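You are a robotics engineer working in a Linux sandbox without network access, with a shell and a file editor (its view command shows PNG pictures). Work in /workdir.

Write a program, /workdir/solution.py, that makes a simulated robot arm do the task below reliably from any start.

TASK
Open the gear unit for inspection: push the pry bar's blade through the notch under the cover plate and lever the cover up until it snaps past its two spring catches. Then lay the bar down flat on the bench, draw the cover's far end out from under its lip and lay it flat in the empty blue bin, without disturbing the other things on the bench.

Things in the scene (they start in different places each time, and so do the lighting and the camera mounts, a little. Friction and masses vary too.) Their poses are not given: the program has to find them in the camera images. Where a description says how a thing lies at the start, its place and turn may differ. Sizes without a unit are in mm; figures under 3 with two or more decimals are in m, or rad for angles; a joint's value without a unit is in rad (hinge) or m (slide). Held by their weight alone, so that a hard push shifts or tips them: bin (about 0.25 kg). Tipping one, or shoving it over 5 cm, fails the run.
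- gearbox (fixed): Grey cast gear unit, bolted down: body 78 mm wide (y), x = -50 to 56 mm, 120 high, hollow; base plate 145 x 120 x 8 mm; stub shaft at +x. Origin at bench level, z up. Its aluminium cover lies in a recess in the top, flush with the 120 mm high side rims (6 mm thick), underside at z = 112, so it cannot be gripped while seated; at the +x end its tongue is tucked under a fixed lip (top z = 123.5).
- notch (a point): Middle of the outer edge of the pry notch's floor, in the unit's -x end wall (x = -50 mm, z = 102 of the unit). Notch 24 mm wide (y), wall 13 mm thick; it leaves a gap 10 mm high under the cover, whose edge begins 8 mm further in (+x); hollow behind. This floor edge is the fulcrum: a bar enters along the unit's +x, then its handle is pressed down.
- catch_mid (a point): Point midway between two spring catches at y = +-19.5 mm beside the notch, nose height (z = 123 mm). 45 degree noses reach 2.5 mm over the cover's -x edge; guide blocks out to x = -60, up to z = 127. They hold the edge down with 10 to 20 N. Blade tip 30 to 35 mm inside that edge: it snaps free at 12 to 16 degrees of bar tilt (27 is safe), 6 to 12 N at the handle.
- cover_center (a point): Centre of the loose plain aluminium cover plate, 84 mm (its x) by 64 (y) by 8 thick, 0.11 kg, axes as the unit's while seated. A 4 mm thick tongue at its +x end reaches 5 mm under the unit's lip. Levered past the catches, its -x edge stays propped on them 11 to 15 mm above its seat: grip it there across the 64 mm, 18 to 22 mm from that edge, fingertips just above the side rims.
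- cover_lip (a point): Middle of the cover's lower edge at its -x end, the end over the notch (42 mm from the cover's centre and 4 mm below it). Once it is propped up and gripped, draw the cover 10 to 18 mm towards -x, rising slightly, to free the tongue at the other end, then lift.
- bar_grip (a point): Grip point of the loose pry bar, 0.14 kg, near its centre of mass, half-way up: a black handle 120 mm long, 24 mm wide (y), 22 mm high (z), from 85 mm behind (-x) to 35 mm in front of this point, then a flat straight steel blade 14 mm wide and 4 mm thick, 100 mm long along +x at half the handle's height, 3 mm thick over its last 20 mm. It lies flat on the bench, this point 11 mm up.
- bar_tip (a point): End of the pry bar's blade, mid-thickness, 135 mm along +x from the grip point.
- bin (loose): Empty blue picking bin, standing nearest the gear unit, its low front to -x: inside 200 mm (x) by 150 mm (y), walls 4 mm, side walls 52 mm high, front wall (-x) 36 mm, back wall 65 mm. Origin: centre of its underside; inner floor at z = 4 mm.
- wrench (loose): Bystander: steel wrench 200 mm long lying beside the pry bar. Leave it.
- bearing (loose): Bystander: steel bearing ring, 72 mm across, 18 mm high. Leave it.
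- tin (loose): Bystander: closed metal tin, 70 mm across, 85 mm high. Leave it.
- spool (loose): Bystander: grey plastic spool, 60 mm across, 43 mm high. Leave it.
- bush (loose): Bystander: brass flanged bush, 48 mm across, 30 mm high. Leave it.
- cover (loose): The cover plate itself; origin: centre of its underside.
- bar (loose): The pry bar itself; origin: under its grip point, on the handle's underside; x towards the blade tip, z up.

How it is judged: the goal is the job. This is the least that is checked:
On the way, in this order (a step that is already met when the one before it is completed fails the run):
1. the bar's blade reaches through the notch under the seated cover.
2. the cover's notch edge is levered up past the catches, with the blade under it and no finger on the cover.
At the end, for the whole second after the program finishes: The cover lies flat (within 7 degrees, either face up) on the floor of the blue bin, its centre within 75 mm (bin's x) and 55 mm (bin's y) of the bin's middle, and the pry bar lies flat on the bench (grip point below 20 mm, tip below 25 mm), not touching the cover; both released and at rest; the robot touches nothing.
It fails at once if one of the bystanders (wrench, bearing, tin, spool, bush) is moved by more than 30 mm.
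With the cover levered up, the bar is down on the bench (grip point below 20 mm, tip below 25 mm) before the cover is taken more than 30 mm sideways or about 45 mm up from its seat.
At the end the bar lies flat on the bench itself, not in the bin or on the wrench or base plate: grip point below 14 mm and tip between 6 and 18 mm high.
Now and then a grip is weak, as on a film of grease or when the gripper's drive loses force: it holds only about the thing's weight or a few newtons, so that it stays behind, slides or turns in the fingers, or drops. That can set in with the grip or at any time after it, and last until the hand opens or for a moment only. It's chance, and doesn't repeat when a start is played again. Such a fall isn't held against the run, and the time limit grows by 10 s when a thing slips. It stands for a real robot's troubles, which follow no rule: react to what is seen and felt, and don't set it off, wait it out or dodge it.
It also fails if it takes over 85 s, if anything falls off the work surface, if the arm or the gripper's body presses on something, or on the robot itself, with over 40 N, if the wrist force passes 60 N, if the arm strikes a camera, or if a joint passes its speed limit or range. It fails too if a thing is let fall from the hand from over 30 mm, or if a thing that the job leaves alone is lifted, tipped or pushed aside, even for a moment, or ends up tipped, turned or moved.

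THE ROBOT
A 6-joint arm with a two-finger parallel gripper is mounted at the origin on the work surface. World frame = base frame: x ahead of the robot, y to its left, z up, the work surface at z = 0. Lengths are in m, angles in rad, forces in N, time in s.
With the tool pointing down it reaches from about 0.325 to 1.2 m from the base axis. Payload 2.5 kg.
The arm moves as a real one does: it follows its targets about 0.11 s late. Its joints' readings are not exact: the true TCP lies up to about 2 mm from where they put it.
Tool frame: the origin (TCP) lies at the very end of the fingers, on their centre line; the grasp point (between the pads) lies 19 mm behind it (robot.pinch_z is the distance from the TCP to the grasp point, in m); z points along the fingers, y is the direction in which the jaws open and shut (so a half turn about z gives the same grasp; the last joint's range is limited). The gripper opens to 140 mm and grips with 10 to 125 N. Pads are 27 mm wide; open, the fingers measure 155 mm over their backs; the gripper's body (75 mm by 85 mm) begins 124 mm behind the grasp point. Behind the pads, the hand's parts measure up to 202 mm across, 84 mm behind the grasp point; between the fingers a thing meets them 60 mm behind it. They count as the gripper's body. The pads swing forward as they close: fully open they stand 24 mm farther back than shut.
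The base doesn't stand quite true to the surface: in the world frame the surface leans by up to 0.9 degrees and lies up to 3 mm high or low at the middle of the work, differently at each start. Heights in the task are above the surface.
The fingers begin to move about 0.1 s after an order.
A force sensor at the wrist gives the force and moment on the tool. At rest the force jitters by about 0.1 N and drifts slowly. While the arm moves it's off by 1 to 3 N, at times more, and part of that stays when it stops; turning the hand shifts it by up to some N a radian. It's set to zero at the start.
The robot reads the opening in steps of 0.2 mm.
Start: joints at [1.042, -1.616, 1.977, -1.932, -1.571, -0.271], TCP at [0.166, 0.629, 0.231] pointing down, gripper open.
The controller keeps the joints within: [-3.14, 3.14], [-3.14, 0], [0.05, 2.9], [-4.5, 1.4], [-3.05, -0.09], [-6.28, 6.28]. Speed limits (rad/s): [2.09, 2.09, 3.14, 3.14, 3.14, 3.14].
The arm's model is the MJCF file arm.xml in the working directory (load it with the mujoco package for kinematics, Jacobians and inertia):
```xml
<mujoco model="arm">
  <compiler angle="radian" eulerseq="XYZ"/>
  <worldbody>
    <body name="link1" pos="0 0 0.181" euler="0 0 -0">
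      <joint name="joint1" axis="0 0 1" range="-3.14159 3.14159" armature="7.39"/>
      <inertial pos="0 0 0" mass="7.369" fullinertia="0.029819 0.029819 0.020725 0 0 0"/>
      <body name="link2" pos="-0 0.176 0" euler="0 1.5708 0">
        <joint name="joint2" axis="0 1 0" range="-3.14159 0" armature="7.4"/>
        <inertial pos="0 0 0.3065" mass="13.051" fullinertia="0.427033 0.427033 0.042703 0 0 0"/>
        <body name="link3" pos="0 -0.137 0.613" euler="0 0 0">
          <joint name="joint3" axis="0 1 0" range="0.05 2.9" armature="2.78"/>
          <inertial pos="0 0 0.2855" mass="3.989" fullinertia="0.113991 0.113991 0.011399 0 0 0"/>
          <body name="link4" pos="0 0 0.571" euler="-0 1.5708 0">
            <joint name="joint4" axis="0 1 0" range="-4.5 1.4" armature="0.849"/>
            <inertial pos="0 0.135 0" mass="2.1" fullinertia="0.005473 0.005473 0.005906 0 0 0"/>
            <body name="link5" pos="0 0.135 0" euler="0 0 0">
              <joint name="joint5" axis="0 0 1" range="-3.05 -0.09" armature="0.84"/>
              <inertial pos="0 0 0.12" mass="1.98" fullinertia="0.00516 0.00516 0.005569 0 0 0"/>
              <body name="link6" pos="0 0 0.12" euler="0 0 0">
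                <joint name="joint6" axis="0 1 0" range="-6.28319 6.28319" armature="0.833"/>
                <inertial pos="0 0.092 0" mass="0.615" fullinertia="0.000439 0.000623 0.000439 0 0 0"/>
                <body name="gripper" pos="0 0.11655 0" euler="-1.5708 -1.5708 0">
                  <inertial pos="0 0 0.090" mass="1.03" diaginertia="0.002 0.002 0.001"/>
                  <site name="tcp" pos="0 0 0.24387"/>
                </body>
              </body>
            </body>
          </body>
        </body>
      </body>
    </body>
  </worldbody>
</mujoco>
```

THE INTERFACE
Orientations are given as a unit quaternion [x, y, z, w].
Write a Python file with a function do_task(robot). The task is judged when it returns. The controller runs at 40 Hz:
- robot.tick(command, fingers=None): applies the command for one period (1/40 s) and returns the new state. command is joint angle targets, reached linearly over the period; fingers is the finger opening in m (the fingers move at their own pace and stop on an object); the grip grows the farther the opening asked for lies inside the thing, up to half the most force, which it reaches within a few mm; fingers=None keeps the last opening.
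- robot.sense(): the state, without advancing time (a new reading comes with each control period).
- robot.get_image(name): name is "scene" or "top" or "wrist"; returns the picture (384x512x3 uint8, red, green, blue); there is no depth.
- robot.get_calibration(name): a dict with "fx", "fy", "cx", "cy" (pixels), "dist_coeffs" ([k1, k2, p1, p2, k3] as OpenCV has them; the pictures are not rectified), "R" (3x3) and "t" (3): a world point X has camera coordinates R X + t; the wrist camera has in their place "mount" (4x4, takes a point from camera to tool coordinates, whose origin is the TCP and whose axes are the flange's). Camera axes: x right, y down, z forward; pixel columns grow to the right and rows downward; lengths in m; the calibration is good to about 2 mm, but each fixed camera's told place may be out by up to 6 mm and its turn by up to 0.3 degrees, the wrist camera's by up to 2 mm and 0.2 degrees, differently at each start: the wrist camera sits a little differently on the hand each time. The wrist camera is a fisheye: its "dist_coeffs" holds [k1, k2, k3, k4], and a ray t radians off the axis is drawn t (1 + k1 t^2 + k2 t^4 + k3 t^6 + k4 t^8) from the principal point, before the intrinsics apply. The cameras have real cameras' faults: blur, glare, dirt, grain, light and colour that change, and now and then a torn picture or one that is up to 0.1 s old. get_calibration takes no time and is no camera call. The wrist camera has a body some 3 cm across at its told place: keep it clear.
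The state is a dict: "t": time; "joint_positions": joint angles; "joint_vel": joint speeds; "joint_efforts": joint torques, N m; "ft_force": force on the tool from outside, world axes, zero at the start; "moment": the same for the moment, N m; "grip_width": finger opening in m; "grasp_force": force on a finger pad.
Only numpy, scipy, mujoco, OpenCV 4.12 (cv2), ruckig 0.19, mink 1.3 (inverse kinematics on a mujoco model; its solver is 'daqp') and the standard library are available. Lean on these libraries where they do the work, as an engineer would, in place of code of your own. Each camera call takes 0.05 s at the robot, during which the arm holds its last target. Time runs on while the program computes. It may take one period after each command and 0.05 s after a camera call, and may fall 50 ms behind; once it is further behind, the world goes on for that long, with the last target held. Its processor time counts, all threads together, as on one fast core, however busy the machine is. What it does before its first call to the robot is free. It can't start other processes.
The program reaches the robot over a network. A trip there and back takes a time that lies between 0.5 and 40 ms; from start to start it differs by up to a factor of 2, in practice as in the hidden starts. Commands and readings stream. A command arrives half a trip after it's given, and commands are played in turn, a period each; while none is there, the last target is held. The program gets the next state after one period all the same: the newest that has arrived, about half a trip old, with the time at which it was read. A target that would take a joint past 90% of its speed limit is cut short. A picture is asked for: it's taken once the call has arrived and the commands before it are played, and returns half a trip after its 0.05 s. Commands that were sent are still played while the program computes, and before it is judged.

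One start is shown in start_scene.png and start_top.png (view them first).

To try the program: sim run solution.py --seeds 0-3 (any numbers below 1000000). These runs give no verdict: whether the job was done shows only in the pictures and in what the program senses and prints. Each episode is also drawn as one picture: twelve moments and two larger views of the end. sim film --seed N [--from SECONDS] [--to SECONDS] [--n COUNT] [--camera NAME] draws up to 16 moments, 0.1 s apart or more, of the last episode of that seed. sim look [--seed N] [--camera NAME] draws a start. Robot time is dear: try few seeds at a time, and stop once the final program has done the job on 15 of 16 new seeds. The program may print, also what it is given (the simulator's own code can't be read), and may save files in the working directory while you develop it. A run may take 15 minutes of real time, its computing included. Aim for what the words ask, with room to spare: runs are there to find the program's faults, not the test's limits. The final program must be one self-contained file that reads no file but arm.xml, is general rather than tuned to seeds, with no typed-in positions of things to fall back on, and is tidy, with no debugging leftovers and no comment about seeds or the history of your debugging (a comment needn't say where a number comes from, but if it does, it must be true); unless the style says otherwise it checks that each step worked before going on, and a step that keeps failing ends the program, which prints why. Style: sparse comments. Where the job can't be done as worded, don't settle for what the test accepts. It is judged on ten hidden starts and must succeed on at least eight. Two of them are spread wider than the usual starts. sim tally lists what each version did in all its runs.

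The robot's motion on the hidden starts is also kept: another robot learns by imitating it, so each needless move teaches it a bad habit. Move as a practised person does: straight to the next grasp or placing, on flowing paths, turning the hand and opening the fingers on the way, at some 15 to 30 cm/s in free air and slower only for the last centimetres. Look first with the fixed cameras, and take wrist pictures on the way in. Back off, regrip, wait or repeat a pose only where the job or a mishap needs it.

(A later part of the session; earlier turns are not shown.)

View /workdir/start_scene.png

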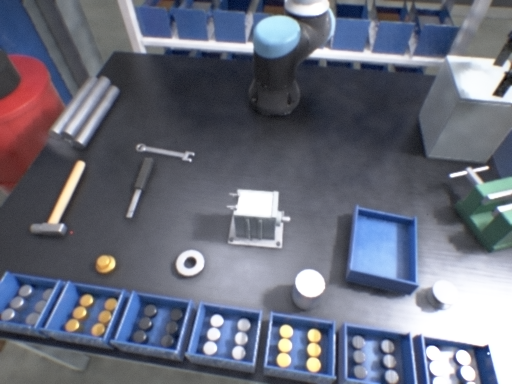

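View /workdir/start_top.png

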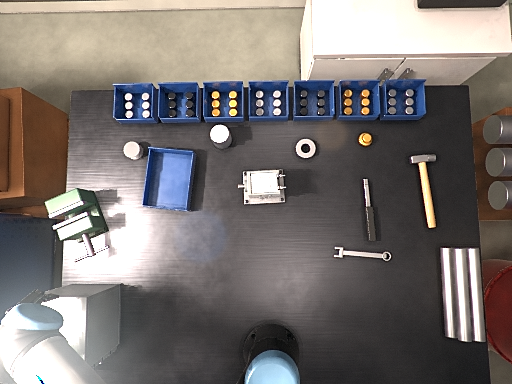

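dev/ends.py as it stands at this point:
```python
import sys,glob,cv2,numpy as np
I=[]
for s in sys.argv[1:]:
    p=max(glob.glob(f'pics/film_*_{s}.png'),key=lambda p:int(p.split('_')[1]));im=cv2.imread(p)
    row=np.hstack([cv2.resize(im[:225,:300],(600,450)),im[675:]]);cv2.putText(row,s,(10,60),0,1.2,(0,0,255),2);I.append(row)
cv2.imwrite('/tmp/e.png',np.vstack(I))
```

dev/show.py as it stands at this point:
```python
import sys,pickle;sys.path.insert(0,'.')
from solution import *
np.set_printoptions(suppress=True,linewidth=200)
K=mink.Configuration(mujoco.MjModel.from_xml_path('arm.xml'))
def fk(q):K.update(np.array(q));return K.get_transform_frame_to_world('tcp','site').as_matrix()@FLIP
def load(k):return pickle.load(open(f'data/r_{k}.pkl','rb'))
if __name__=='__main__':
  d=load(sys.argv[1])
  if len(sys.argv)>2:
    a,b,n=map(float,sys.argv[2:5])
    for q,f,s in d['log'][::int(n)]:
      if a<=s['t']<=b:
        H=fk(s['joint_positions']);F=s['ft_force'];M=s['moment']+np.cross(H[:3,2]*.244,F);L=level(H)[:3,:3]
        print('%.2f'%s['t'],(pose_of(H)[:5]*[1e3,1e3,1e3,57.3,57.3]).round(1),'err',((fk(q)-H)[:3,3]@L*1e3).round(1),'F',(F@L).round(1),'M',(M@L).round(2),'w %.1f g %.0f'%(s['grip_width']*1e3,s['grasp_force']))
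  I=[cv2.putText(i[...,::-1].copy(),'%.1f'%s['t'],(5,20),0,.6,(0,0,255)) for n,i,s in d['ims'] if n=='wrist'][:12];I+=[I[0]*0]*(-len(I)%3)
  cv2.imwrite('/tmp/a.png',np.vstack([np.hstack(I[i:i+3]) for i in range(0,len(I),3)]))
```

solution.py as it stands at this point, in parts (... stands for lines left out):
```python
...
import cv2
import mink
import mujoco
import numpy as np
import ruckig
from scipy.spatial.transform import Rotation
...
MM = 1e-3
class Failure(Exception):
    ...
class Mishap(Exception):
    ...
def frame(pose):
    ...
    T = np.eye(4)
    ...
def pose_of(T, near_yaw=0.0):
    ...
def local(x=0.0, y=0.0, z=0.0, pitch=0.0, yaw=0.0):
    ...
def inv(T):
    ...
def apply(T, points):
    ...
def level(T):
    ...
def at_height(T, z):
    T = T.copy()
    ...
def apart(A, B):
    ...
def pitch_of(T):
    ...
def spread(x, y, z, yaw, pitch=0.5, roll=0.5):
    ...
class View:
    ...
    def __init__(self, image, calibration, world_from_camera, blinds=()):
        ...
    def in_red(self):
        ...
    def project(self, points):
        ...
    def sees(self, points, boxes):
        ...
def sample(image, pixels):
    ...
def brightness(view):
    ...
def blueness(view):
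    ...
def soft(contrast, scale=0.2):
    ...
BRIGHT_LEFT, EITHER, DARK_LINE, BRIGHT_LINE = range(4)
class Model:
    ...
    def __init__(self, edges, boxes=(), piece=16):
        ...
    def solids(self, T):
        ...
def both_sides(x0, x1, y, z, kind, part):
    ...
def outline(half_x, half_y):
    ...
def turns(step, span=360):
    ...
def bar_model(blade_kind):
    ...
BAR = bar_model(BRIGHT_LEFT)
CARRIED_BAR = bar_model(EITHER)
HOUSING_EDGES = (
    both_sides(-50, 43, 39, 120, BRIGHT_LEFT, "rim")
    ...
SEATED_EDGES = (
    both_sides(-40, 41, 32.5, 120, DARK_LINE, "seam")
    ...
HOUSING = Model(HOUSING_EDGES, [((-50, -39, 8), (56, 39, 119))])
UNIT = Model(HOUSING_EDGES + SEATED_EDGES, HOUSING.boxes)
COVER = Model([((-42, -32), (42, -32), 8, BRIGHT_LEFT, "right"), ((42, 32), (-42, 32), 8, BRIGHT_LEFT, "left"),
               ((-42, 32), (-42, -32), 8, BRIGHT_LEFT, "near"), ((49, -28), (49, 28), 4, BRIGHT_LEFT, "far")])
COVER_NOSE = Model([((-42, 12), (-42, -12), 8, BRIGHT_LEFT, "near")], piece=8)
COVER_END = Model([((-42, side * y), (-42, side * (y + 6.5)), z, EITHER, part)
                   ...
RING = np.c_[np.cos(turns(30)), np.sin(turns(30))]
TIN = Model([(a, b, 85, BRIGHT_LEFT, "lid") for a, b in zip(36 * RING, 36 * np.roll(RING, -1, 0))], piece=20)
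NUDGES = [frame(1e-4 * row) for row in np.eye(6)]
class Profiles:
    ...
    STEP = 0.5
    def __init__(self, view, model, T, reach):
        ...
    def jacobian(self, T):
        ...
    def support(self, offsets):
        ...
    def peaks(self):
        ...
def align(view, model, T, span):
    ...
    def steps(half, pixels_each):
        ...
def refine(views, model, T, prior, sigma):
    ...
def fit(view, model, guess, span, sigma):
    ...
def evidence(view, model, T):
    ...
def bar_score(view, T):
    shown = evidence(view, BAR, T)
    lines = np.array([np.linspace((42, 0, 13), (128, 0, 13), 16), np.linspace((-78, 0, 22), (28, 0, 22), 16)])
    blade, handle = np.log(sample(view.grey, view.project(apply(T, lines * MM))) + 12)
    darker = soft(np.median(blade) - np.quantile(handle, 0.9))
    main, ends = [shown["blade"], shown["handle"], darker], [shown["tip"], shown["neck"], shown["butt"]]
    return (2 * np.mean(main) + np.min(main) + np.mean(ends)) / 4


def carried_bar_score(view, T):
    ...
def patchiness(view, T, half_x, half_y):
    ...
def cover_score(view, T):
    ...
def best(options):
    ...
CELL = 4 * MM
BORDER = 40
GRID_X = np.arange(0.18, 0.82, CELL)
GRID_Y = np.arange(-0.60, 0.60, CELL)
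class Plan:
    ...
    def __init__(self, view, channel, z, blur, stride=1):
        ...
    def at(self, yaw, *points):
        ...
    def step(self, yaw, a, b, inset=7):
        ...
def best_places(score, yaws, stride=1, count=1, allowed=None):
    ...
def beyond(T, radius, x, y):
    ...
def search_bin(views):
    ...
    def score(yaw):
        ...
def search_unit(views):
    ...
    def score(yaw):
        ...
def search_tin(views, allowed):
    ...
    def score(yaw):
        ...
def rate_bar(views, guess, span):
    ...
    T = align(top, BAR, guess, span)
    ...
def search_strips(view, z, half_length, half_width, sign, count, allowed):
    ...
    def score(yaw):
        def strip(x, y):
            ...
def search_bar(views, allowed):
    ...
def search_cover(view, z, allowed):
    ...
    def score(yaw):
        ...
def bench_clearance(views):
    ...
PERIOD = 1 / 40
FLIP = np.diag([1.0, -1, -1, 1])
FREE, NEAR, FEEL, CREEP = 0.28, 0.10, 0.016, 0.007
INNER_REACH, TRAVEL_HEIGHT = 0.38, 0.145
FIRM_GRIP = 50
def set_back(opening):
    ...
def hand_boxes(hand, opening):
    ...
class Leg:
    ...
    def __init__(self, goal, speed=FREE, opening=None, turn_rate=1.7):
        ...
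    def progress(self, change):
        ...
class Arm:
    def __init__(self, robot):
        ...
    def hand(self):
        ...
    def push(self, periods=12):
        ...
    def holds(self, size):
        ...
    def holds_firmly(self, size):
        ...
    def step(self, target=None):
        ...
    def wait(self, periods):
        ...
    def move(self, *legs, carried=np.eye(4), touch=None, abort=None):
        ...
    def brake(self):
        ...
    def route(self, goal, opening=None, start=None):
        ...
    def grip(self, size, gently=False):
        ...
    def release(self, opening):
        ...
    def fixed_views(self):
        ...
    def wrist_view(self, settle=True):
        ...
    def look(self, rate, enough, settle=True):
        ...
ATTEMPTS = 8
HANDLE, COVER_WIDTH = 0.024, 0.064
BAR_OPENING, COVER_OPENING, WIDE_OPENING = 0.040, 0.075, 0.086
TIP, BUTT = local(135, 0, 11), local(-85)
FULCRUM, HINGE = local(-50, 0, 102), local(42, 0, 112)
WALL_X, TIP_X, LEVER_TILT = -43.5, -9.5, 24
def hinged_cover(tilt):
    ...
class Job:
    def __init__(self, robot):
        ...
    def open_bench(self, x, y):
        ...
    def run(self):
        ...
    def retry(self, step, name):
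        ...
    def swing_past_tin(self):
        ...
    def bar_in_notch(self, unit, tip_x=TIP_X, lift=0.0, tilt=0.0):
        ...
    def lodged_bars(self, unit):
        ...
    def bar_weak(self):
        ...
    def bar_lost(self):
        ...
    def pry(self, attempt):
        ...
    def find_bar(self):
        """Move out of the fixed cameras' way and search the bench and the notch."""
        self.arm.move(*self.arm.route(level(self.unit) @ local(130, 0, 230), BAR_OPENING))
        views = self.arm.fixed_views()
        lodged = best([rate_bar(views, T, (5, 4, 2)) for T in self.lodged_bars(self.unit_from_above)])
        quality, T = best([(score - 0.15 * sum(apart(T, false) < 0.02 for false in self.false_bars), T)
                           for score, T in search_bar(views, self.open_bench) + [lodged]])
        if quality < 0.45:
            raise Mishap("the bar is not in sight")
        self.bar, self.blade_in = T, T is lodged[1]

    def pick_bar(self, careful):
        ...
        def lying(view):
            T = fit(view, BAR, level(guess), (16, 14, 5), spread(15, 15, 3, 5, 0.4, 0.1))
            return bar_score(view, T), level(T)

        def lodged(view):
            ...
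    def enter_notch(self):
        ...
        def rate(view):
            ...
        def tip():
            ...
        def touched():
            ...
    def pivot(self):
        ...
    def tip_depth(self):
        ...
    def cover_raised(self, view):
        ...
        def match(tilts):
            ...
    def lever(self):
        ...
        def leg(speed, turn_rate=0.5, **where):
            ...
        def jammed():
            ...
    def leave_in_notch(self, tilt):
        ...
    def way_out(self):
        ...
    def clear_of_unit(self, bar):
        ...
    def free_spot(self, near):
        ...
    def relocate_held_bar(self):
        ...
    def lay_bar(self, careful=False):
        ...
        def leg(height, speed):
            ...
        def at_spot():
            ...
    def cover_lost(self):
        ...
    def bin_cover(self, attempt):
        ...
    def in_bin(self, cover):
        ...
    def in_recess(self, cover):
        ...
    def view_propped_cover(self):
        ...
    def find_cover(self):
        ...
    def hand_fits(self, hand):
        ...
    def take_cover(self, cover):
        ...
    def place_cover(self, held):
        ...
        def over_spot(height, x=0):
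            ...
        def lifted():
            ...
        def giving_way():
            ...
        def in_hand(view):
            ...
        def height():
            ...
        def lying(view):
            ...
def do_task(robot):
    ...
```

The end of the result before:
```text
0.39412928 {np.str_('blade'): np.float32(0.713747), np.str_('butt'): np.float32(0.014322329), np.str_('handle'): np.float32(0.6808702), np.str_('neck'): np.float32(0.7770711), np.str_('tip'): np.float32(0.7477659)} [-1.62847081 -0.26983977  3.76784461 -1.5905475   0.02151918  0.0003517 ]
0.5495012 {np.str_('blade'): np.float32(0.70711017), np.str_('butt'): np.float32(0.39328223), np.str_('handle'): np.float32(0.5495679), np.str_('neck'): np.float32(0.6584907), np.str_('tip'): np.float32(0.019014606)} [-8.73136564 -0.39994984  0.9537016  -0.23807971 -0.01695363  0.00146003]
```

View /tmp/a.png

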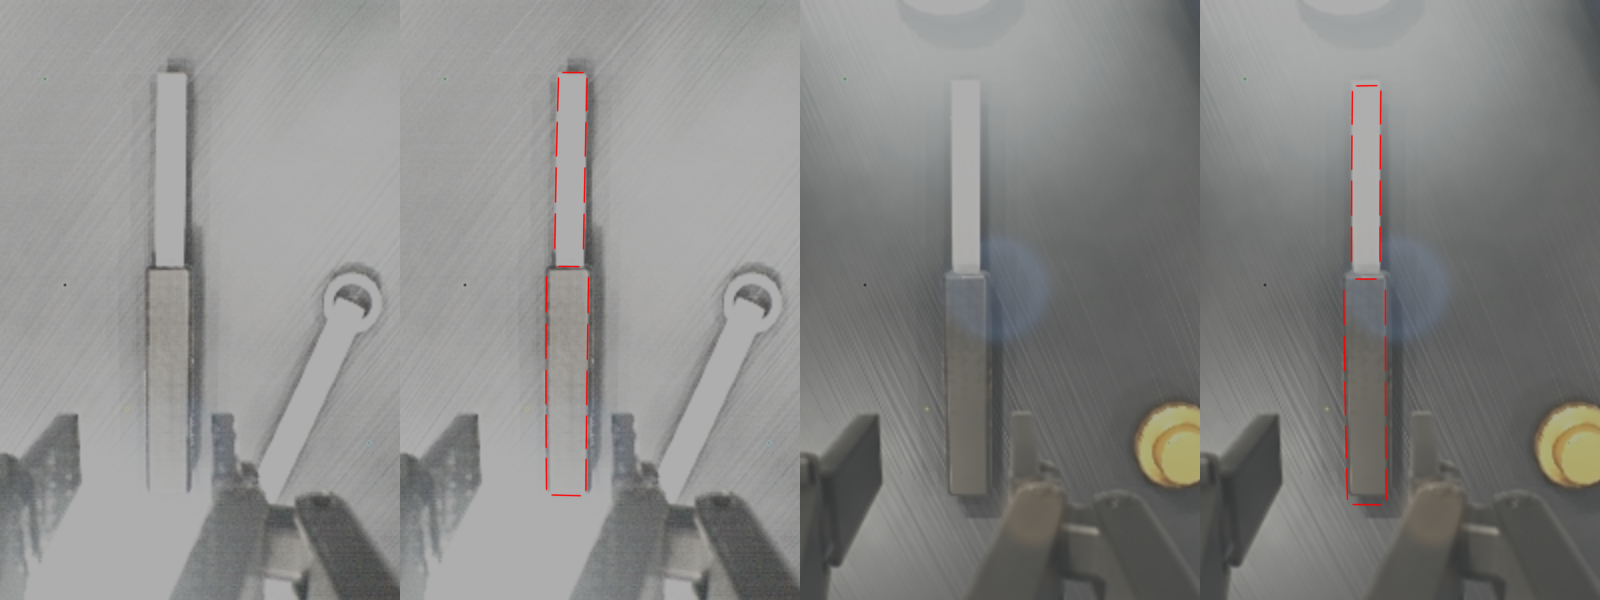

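```bash
cd /workdir && python - <<'E'
s=open('solution.py').read()
def rep(a,b):
    global s
    assert s.count(a)==1,(s.count(a),a)
    s=s.replace(a,b)
rep('''            return bar_score(view, T), level(T)
''','''            shown = evidence(view, BAR, T)
            return (sum(shown.values()) + shown["blade"] + shown["handle"]) / 7, level(T)
''')
rep("        if quality < 0.45:\n            raise Mishap(\"the bar is not in sight\")","        if quality < 0.5:\n            raise Mishap(\"the bar is not in sight\")")
open('solution.py','w').write(s)
E
awk 'length>120{print FILENAME": "FNR": "length}' solution.py; md5sum solution.py; sim run solution.py --seeds 106; sim run solution.py --seeds 219; sim run solution.py --seeds 203; sim run solution.py --seeds 211; python dev/ends.py 106 219 203 211
```

View /tmp/e.png

```text
eb1f04d339053e79fb5d319ce3d026fe  solution.py
seed 106: ran (26.41 s, 0.38 s of it while the program computed)
  peaks (forces smoothed over 0.04 s; joint_speed as a share of its limit): {'wrist_N': 10.28, 'joint_speed': 0.33}
  printed:
    done: the cover lies in the bin and the bar on the bench
seed 106 drawn, picture: /workdir/pics/film_110_106.png
1 run
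seed 219: ran (26.48 s, 0.34 s of it while the program computed)
  peaks (forces smoothed over 0.04 s; joint_speed as a share of its limit): {'wrist_N': 14.9, 'joint_speed': 0.6}
  printed:
    done: the cover lies in the bin and the bar on the bench
seed 219 drawn, picture: /workdir/pics/film_111_219.png
1 run
seed 203: stopped at 38.89 s: the force at the wrist passed 60 N (38.89 s, 0.68 s of it while the program computed)
  peaks (forces smoothed over 0.04 s; joint_speed as a share of its limit): {'wrist_N': 62.03, 'joint_speed': 0.61}
  printed:
    15.1 s, prying: the blade did not get in under the cover
    29.0 s, prying: the blade did not get in under the cover
seed 203 drawn, picture: /workdir/pics/film_112_203.png
1 run
seed 211: ran (35.84 s, 0.57 s of it while the program computed)
  peaks (forces smoothed over 0.04 s; joint_speed as a share of its limit): {'wrist_N': 11.13, 'joint_speed': 0.32}
  printed:
    10.4 s, prying: the grip on the bar gave way
    done: the cover lies in the bin and the bar on the bench
seed 211 drawn, picture: /workdir/pics/film_113_211.png
1 run
```

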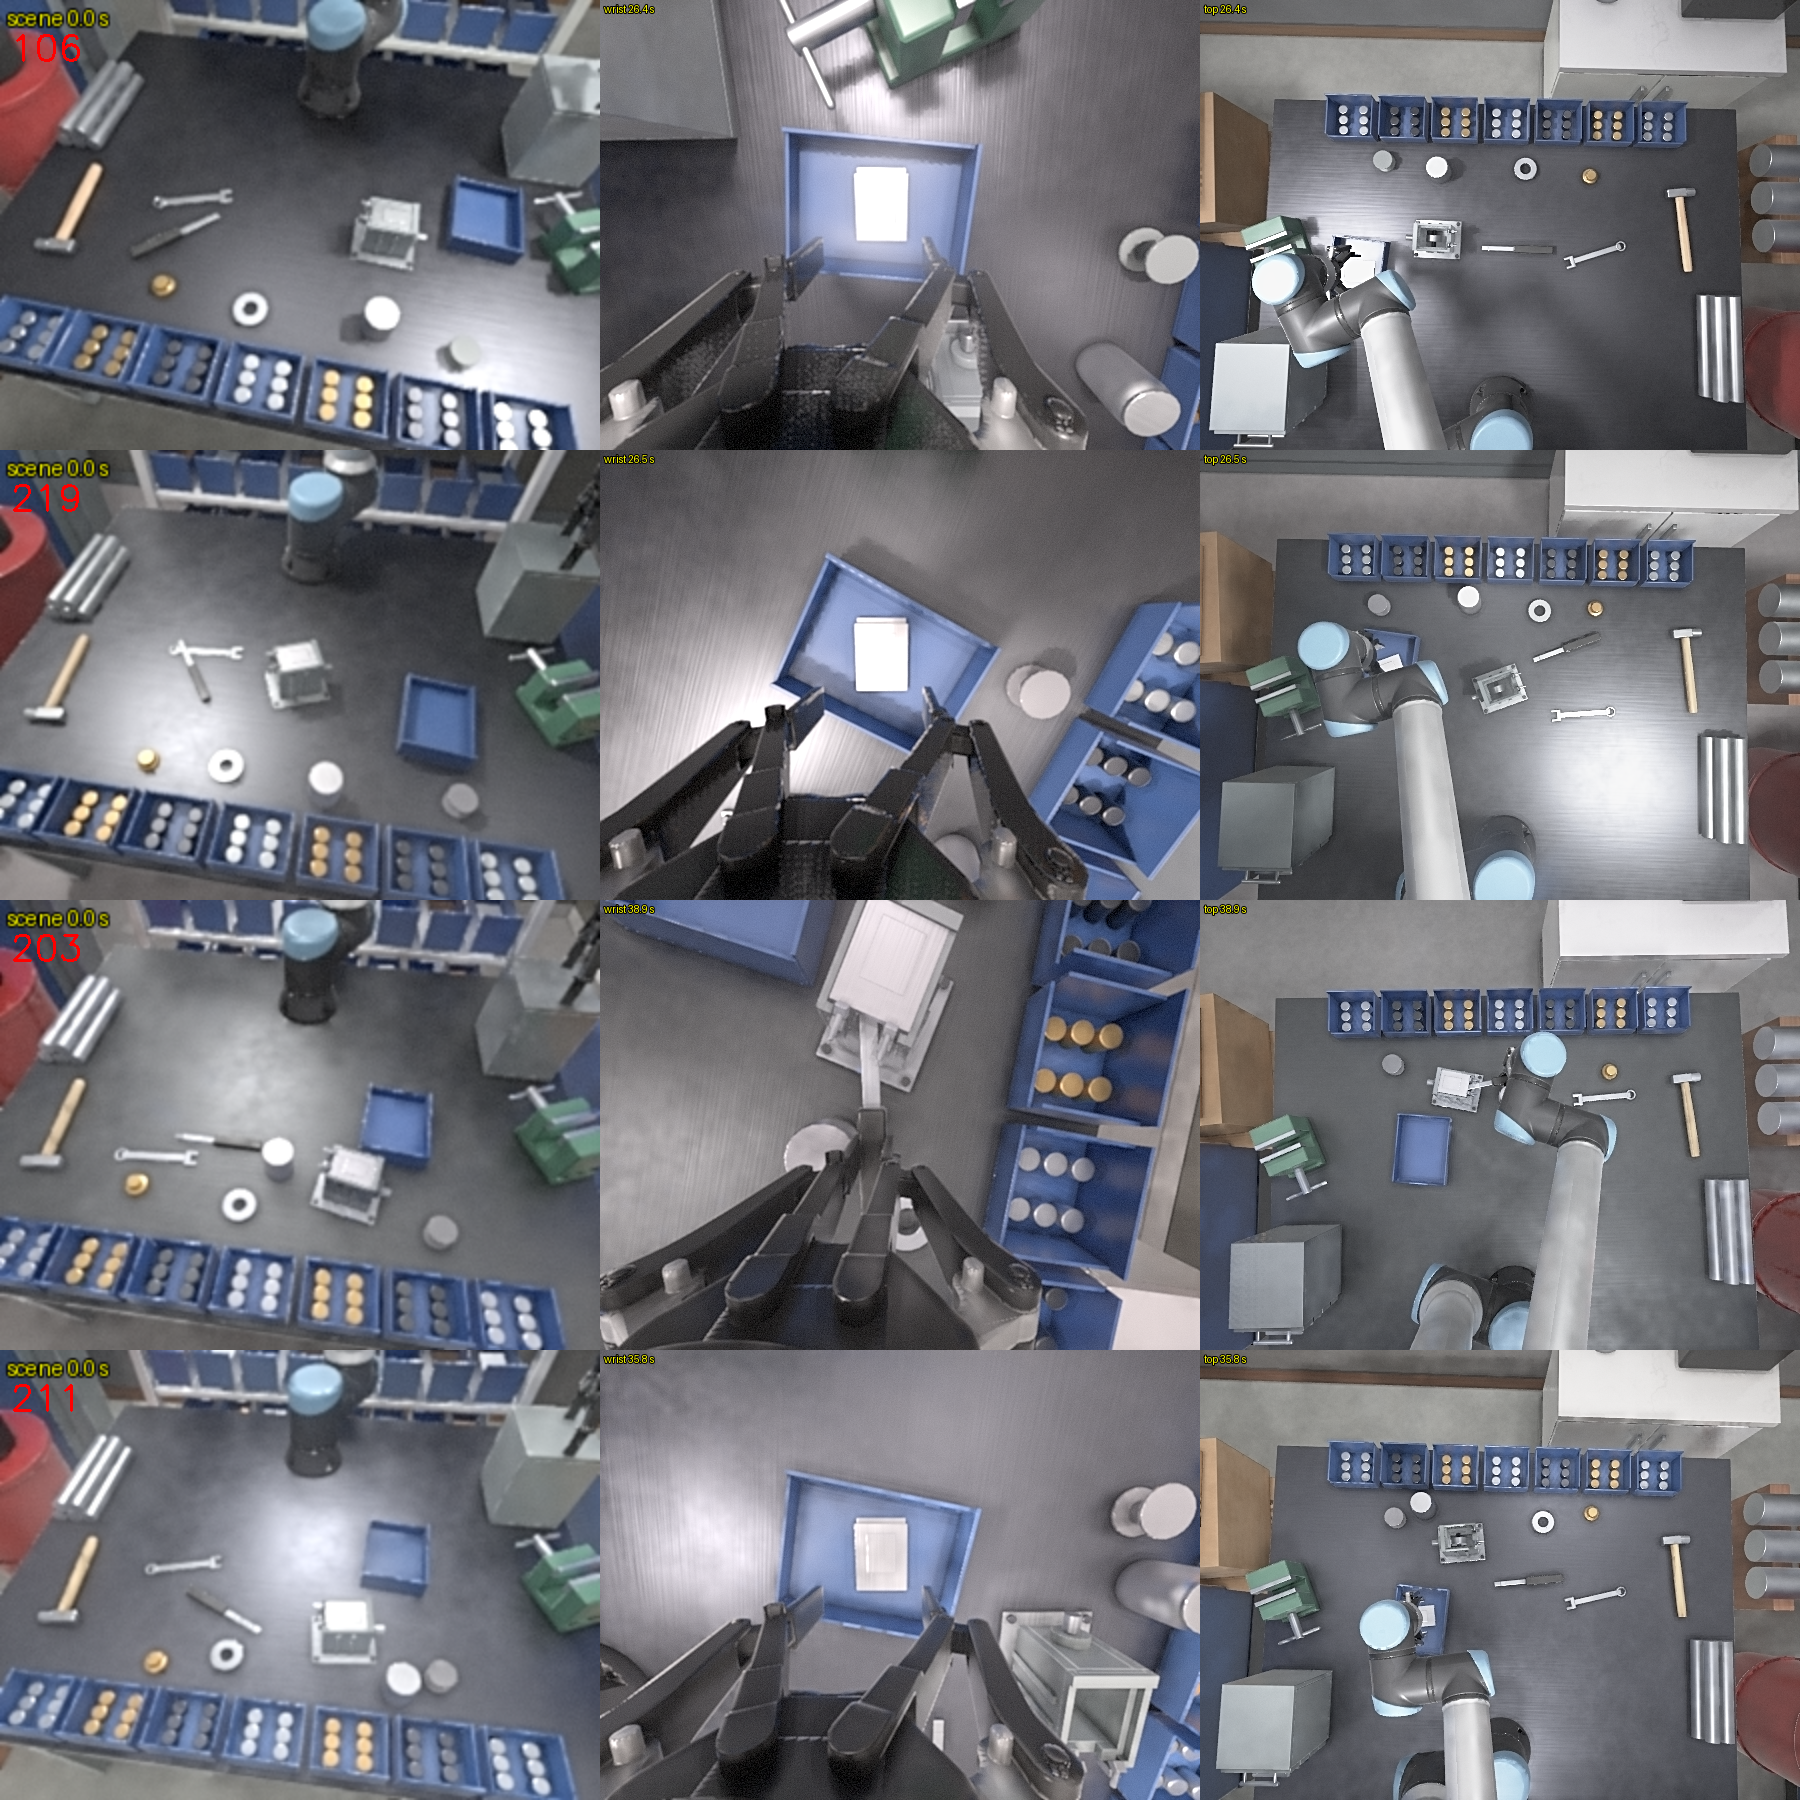

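```bash
cd /workdir && echo '{}' > dev/faults.json && sim film --seed 203 --from 10 --to 15 --n 12 --camera wrist; sim film --seed 203 --from 37.4 --to 38.9 --n 12 --camera wrist
```

```bash
cd /workdir && cat > dev/rec_short.py <<'E'
exec(open('dev/rec.py').read())
J=ns['Job'];_l=J.lever
def lever(self):
    np_=ns;H=self.arm.hand();print('notch',ns['pose_of'](self.notch).round(4),'unit',ns['pose_of'](self.unit).round(4),'held',ns['pose_of'](self.held).round(4),'tin',(ns['inv'](self.unit)@self.tin)[:2,3].round(3),self.swing)
    pickle.dump((self.notch,self.unit,self.held),open('data/last_frames.pkl','wb'))
    try:_l(self)
    except ns['Mishap'] as e:raise ns['Failure'](str(e))
    raise ns['Failure']('levered %s'%self.cover_up)
J.lever=lever
E
sim run dev/rec_short.py --seeds 203
```

```text
picture: /workdir/pics/part_3_203.png
picture: /workdir/pics/part_4_203.png
```

```text
seed 203: stopped at 13.82 s: the force at the wrist passed 60 N (13.82 s, 0.52 s of it while the program computed)
  peaks (forces smoothed over 0.04 s; joint_speed as a share of its limit): {'wrist_N': 61.64, 'joint_speed': 0.61}
  printed:
    key c3b1
    notch [ 0.6434  0.1642 -0.0022  1.3661  0.0087 -0.0015] unit [ 0.6433  0.1635 -0.      1.3661  0.0087 -0.0015] held [-0.     -0.0014 -0.0054  0.0041 -0.0013  0.0001] tin [-0.157  0.008] 22
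seed 203 drawn, picture: /workdir/pics/film_114_203.png
1 run
```

```bash
cd /workdir && cat > dev/t13.py <<'E'
import sys;sys.path.insert(0,'dev')
from show import *
d=load(sys.argv[1]);N,U,held=pickle.load(open('data/last_frames.pkl','rb'));a,b,n=map(float,sys.argv[2:5])
for q,f,s in d['log'][::int(n)]:
    if a<=s['t']<=b:
        H=fk(s['joint_positions']);B=inv(N)@H@held;F=s['ft_force']@N[:3,:3];M=(s['moment']+np.cross(H[:3,2]*.244,s['ft_force']))@N[:3,:3]
        print('%.2f'%s['t'],'tip',((B@TIP)[:3,3]*1e3).round(1),np.degrees(pose_of(B)[3:]).round(1),'F',F.round(1),'M',M.round(2),'g %.0f'%s['grasp_force'])
im=[i for n,i,s in d['ims'] if n=='wrist'][2];s=[s for n,i,s in d['ims'] if n=='wrist'][2]
H=fk(s['joint_positions']);v=View(im,d['cal']['wrist'],H@FLIP@d['cal']['wrist']['mount'])
im=cv2.resize(im[...,::-1],None,fx=5,fy=5,interpolation=cv2.INTER_CUBIC);raw=im.copy()
for m,T in((UNIT,U),(BAR,H@held)):
  for p,q in v.project(apply(T,m.points[:,[0,-1]]))*5+2:cv2.line(im,tuple(np.int32(p*16)),tuple(np.int32(q*16)),(0,0,255),1,cv2.LINE_AA,4)
cv2.imwrite('/tmp/a.png',np.hstack([raw[:1000,850:1650],im[:1000,850:1650]]))
E
python dev/t13.py c3b1 11.5 14 1
```

View /tmp/a.png

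View /workdir/pics/part_3_203.png

```text
11.52 tip [-48.9  -1.8 111.5] [22. -0.  0.] F [-0.3  0.2 -1.7] M [-0.05 -0.12  0.01] g 61
11.54 tip [-48.6  -1.7 111.3] [22. -0.  0.] F [-0.3  0.1 -1.8] M [-0.04 -0.1   0.01] g 61
11.57 tip [-48.4  -1.6 111. ] [22. -0.  0.] F [ 0.1  0.2 -2. ] M [-0.03 -0.01  0.01] g 61
11.59 tip [-48.1  -1.4 110.7] [22. -0.  0.] F [-0.2  0.4 -1.7] M [-0.09 -0.08 -0.  ] g 61
11.62 tip [-47.8  -1.3 110.4] [22. -0.  0.] F [-0.4  0.2 -1.2] M [-0.07 -0.13  0.  ] g 61
11.64 tip [-47.6  -1.2 110.2] [22. -0.  0.] F [-0.3  0.3 -1.4] M [-0.07 -0.13  0.01] g 61
11.67 tip [-47.3  -1.1 109.9] [22. -0.  0.] F [-0.2  0.6 -1.5] M [-0.16 -0.05  0.01] g 61
11.69 tip [-47.   -1.  109.6] [22. -0.  0.] F [-0.5  0.4 -1.7] M [-0.11 -0.15  0.01] g 61
11.72 tip [-46.8  -0.9 109.3] [22. -0.  0.] F [-0.3  0.2 -1.7] M [-0.05 -0.11  0.  ] g 61
11.74 tip [-46.5  -0.8 109. ] [22. -0.  0.] F [-0.1  0.4 -1.6] M [-0.11 -0.03 -0.  ] g 61
11.77 tip [-46.3  -0.7 108.7] [22. -0.  0.] F [ 0.1  0.8 -1.9] M [-0.22 -0.01  0.  ] g 61
11.79 tip [-46.   -0.6 108.5] [22. -0.  0.] F [ 0.3  0.5 -1.6] M [-0.13  0.06 -0.01] g 61
11.82 tip [-45.7  -0.5 108.2] [22. -0.  0.] F [-0.3  0.2 -1.3] M [-0.06 -0.1  -0.01] g 61
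11.84 tip [-45.5  -0.4 107.9] [22. -0.  0.] F [-0.2  0.2 -1.4] M [-0.06 -0.07 -0.  ] g 61
11.87 tip [-45.2  -0.3 107.6] [22. -0.  0.] F [-0.   0.8 -1.1] M [-0.19 -0.02  0.  ] g 61
11.89 tip [-44.9  -0.2 107.3] [22. -0.  0.] F [-0.1  0.3 -1.3] M [-0.08 -0.05  0.01] g 61
11.92 tip [-44.7  -0.1 107. ] [22. -0.  0.] F [ 0.3  0.  -1.5] M [-0.01  0.05 -0.01] g 61
11.94 tip [-44.4   0.  106.8] [22. -0.  0.] F [ 0.3 -0.2 -1.5] M [ 0.05  0.04 -0.01] g 61
11.97 tip [-44.2   0.2 106.5] [22. -0.  0.] F [-0.3  0.  -1.2] M [-0.02 -0.11  0.01] g 61
11.99 tip [-43.9   0.3 106.2] [22. -0.  0.] F [-0.3  0.4 -1.4] M [-0.11 -0.1   0.01] g 61
12.02 tip [-43.6   0.4 105.9] [22. -0.  0.] F [-0.   0.2 -1.3] M [-0.04 -0.04 -0.  ] g 61
12.04 tip [-43.4   0.5 105.6] [22. -0.  0.] F [-0.2  0.  -1.7] M [ 0.   -0.08 -0.01] g 61
12.07 tip [-43.1   0.6 105.3] [22. -0.  0.] F [-0.1  0.1 -1.4] M [-0.03 -0.05  0.  ] g 61
12.09 tip [-42.8   0.7 105.1] [22. -0.  0.] F [ 0.  -0.3 -1.4] M [ 0.07 -0.02 -0.01] g 61
12.12 tip [-42.6   0.8 104.8] [22. -0.  0.] F [-0.2 -0.3 -1.3] M [ 0.06 -0.08  0.  ] g 61
12.14 tip [-42.3   0.9 104.5] [22. -0.  0.] F [-0.1 -0.4 -1.4] M [ 0.08 -0.04 -0.01] g 61
12.17 tip [-42.1   1.  104.2] [22. -0.  0.] F [-0.3 -0.1 -1.5] M [ 0.02 -0.12  0.  ] g 61
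12.19 tip [-41.8   1.1 103.9] [22. -0.  0.] F [-0.2 -0.1 -1.6] M [ 0.04 -0.1   0.01] g 61
12.22 tip [-41.5   1.2 103.7] [22. -0.  0.] F [-0.4 -0.3 -0.8] M [ 0.09 -0.15  0.01] g 61
12.24 tip [-41.3   1.3 103.4] [22. -0.  0.] F [-0.6 -0.2  0. ] M [ 0.1  -0.23  0.  ] g 61
12.27 tip [-41.    1.3 103.2] [22. -0.  0.] F [-0.5  0.5  1. ] M [-0.05 -0.25  0.02] g 61
12.29 tip [-40.8   1.4 102.9] [22. -0. -0.] F [-0.8  0.2  2. ] M [ 0.06 -0.34  0.02] g 61
12.32 tip [-40.5   1.4 102.7] [22.  0. -0.] F [-0.8  0.2  2.8] M [ 0.07 -0.35  0.01] g 61
12.34 tip [-40.2   1.5 102.5] [22.  0. -0.] F [-1.5 -0.1  3.5] M [ 0.15 -0.55  0.02] g 62
12.37 tip [-40.    1.5 102.3] [22.  0. -0.] F [-1.2 -0.3  3.7] M [ 0.17 -0.61  0.02] g 62
12.39 tip [-40.    1.5 102.2] [22.  0. -0.] F [-0.5 -0.1  3.2] M [ 0.14 -0.73 -0.03] g 62
12.42 tip [-40.1   1.5 102.4] [22. -0. -0.] F [0.5 0.5 3.3] M [ 0.26 -0.79  0.01] g 62
12.44 tip [-40.2   1.5 102.6] [22. -0. -0.] F [0.3 0.2 2.6] M [ 0.22 -0.68  0.02] g 62
12.47 tip [-40.3   1.4 102.9] [22. -0. -0.] F [ 0.2 -0.3  2.1] M [ 0.3  -0.57  0.02] g 61
12.49 tip [-40.4   1.4 103.1] [22. -0. -0.] F [ 0.3 -0.   0.9] M [ 0.18 -0.39  0.02] g 61
12.52 tip [-40.4   1.4 103.5] [22. -0. -0.] F [-0.  -0.4 -0.3] M [ 0.13 -0.32  0.  ] g 61
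12.54 tip [-40.4   1.4 103.9] [22. -0. -0.] F [-0.2 -0.3 -1.3] M [ 0.04 -0.13  0.  ] g 61
12.57 tip [-40.3   1.5 104.3] [22. -0.  0.] F [-0.3  0.2 -1.7] M [-0.03 -0.1   0.01] g 61
12.59 tip [-40.2   1.5 104.8] [22. -0.  0.] F [-0.2  0.2 -1.8] M [-0.06 -0.06 -0.  ] g 61
12.62 tip [-40.1   1.5 105.2] [22. -0.  0.] F [ 0.1 -0.3 -1.4] M [0.03 0.02 0.01] g 61
12.64 tip [-39.9   1.6 105.5] [22. -0.  0.] F [ 0.2 -0.4 -1.1] M [ 0.07  0.07 -0.01] g 61
12.67 tip [-39.6   1.6 105.7] [22. -0.  0.] F [-0.2 -0.4 -1. ] M [ 0.07 -0.03  0.02] g 61
12.69 tip [-39.2   1.8 105.9] [22. -0.  0.] F [-0.3 -0.4 -0.9] M [ 0.08 -0.07  0.  ] g 61
12.72 tip [-38.7   1.9 106. ] [22.  0. -0.] F [-0.6 -0.1 -0.9] M [-0.   -0.15 -0.  ] g 61
12.74 tip [-38.1   2.2 106. ] [22. -0.  0.] F [-0.5 -0.3 -0.7] M [ 0.04 -0.14  0.01] g 61
12.77 tip [-37.5   2.5 106.1] [22. -0.  0.] F [-0.6  0.1 -0.6] M [-0.03 -0.18  0.03] g 61
12.79 tip [-36.9   2.7 106.1] [22. -0.  0.] F [-0.2  0.3 -0.7] M [-0.07 -0.09  0.  ] g 61
12.82 tip [-36.3   3.  106.1] [22. -0.  0.] F [-0.4  0.6 -1.2] M [-0.14 -0.15  0.01] g 61
12.84 tip [-35.6   3.3 106.1] [22. -0.  0.] F [-0.8  0.7 -1. ] M [-0.19 -0.2  -0.  ] g 61
12.87 tip [-35.    3.5 106.1] [22. -0.  0.] F [-0.9  0.7 -1.7] M [-0.19 -0.24  0.  ] g 61
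12.89 tip [-34.3   3.8 106.1] [22. -0.  0.] F [-0.9  0.4 -1.2] M [-0.13 -0.2   0.02] g 61
12.92 tip [-33.5   4.1 106.1] [22. -0.  0.] F [-0.8 -0.3 -1.3] M [ 0.03 -0.16  0.01] g 61
12.94 tip [-32.5   4.5 106.1] [22. -0.  0.] F [-0.6 -0.2 -1.5] M [ 0.02 -0.1   0.01] g 61
12.97 tip [-31.4   5.  106.1] [22. -0.  0.] F [-0.6  0.3 -0.5] M [-0.11 -0.1   0.01] g 61
12.99 tip [-30.1   5.5 106.1] [22. -0.  0.] F [-0.6  0.5 -1. ] M [-0.15 -0.11  0.  ] g 61
13.02 tip [-28.7   6.  106. ] [22. -0.  0.] F [-1.2  0.1 -1.1] M [-0.03 -0.3   0.01] g 61
13.04 tip [-27.2   6.6 106. ] [22. -0.  0.] F [-1.5 -0.2 -1.3] M [ 0.04 -0.38  0.01] g 61
13.07 tip [-25.7   7.3 106. ] [22. -0.  0.] F [-1.3  0.4 -1. ] M [-0.11 -0.35  0.02] g 61
13.09 tip [-24.1   7.9 106. ] [22. -0.  0.] F [-1.1  0.6 -1.2] M [-0.16 -0.27 -0.  ] g 61
13.12 tip [-22.5   8.6 106. ] [22. -0.  0.] F [-0.8  0.5 -0.9] M [-0.14 -0.24  0.02] g 61
13.14 tip [-20.9   9.2 106. ] [22. -0.  0.] F [-0.7 -0.1 -0.8] M [ 0.02 -0.21  0.01] g 61
13.17 tip [-19.3   9.8 106. ] [22. -0.  0.] F [-0.4 -0.2 -1.2] M [ 0.04 -0.17  0.  ] g 61
13.19 tip [-17.8  10.5 106. ] [22. -0.  0.] F [-0.2 -0.2 -1.4] M [ 0.07 -0.17  0.  ] g 61
13.22 tip [-16.4  11.  106. ] [22. -0. -0.] F [ 0.5  0.2 -0.8] M [-0.03 -0.01  0.01] g 61
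13.24 tip [-15.2  11.5 106. ] [22.  -0.1 -0. ] F [ 1.  -0.3 -1. ] M [ 0.1   0.07 -0.01] g 61
13.27 tip [-14.2  11.9 106. ] [22.  -0.2 -0.1] F [ 0.3 -0.1 -1. ] M [ 0.07 -0.11  0.01] g 61
13.29 tip [-13.5  12.2 106.1] [22.  -0.3 -0.1] F [ 0.9 -0.1 -0.7] M [0.05 0.05 0.01] g 61
13.32 tip [-12.9  12.4 106.2] [22.  -0.5 -0.2] F [ 0.9 -0.1 -0.2] M [ 0.07  0.03 -0.  ] g 61
13.34 tip [-12.5  12.6 106.3] [22.  -0.8 -0.3] F [ 0.9 -0.  -0.7] M [ 0.02  0.08 -0.01] g 61
13.37 tip [-12.2  12.7 106.4] [22.  -1.1 -0.4] F [ 0.3  0.2 -1. ] M [-0.05 -0.    0.  ] g 61
13.39 tip [-12.1  12.8 106.5] [22.  -1.5 -0.6] F [ 0.1  0.4 -1.1] M [-0.06 -0.03  0.  ] g 61
13.42 tip [-12.   12.8 106.7] [22.  -1.9 -0.8] F [ 0.5 -0.3 -0.9] M [ 0.09  0.13 -0.  ] g 61
13.44 tip [-12.   12.8 106.8] [22.  -2.4 -0.9] F [ 0.3 -0.5 -1.2] M [0.12 0.11 0.01] g 61
13.47 tip [-12.   12.9 106.9] [22.  -2.8 -1.1] F [ 0.3 -0.4 -1.4] M [0.12 0.17 0.01] g 61
13.49 tip [-12.1  12.9 107.1] [22.1 -3.3 -1.3] F [-1.2 -0.5 -1.6] M [ 0.11 -0.16  0.01] g 61
13.52 tip [-12.1  12.9 107.2] [22.1 -3.8 -1.5] F [-0.9  0.1 -0.9] M [ 0.02 -0.16  0.01] g 61
13.54 tip [-12.2  12.9 107.4] [22.1 -4.2 -1.7] F [-1.3 -0.5 -0. ] M [ 0.2  -0.31  0.02] g 61
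13.57 tip [-12.2  12.9 107.6] [22.1 -4.6 -1.8] F [-0.6 -0.7 -0.1] M [ 0.3  -0.19  0.03] g 61
13.59 tip [-12.3  12.8 107.7] [22.1 -5.  -2. ] F [-0.3 -0.4  0.6] M [ 0.25 -0.14  0.03] g 61
13.62 tip [-12.3  12.8 107.9] [22.1 -5.4 -2.2] F [0.3 0.4 1.7] M [0.14 0.04 0.01] g 62
13.64 tip [-12.4  12.7 108.2] [22.1 -5.7 -2.3] F [-0.6  0.6 12.3] M [0.42 0.09 0.06] g 68
13.67 tip [-12.5  12.3 108.7] [22.1 -6.1 -2.5] F [ 0.6 -0.3 19.2] M [0.58 0.24 0.05] g 72
13.69 tip [-12.5  11.9 109.4] [22.2 -6.4 -2.7] F [ 0.7  1.8 25.4] M [0.95 0.37 0.3 ] g 77
13.72 tip [-12.6  11.6 110. ] [22.2 -6.8 -2.9] F [ 0.8  4.5 33.9] M [1.18 0.5  0.56] g 82
13.74 tip [-12.6  11.2 110.7] [22.2 -7.2 -3.1] F [ 0.5  7.8 42.8] M [1.31 0.48 0.82] g 88
13.77 tip [-12.7  10.8 111.5] [22.3 -7.6 -3.4] F [ 1.2 10.5 52.1] M [1.67 0.56 1.15] g 95
13.79 tip [-12.7  10.5 112.3] [22.3 -8.1 -3.6] F [ 1.4 13.5 61. ] M [1.9  0.55 1.47] g 102
```

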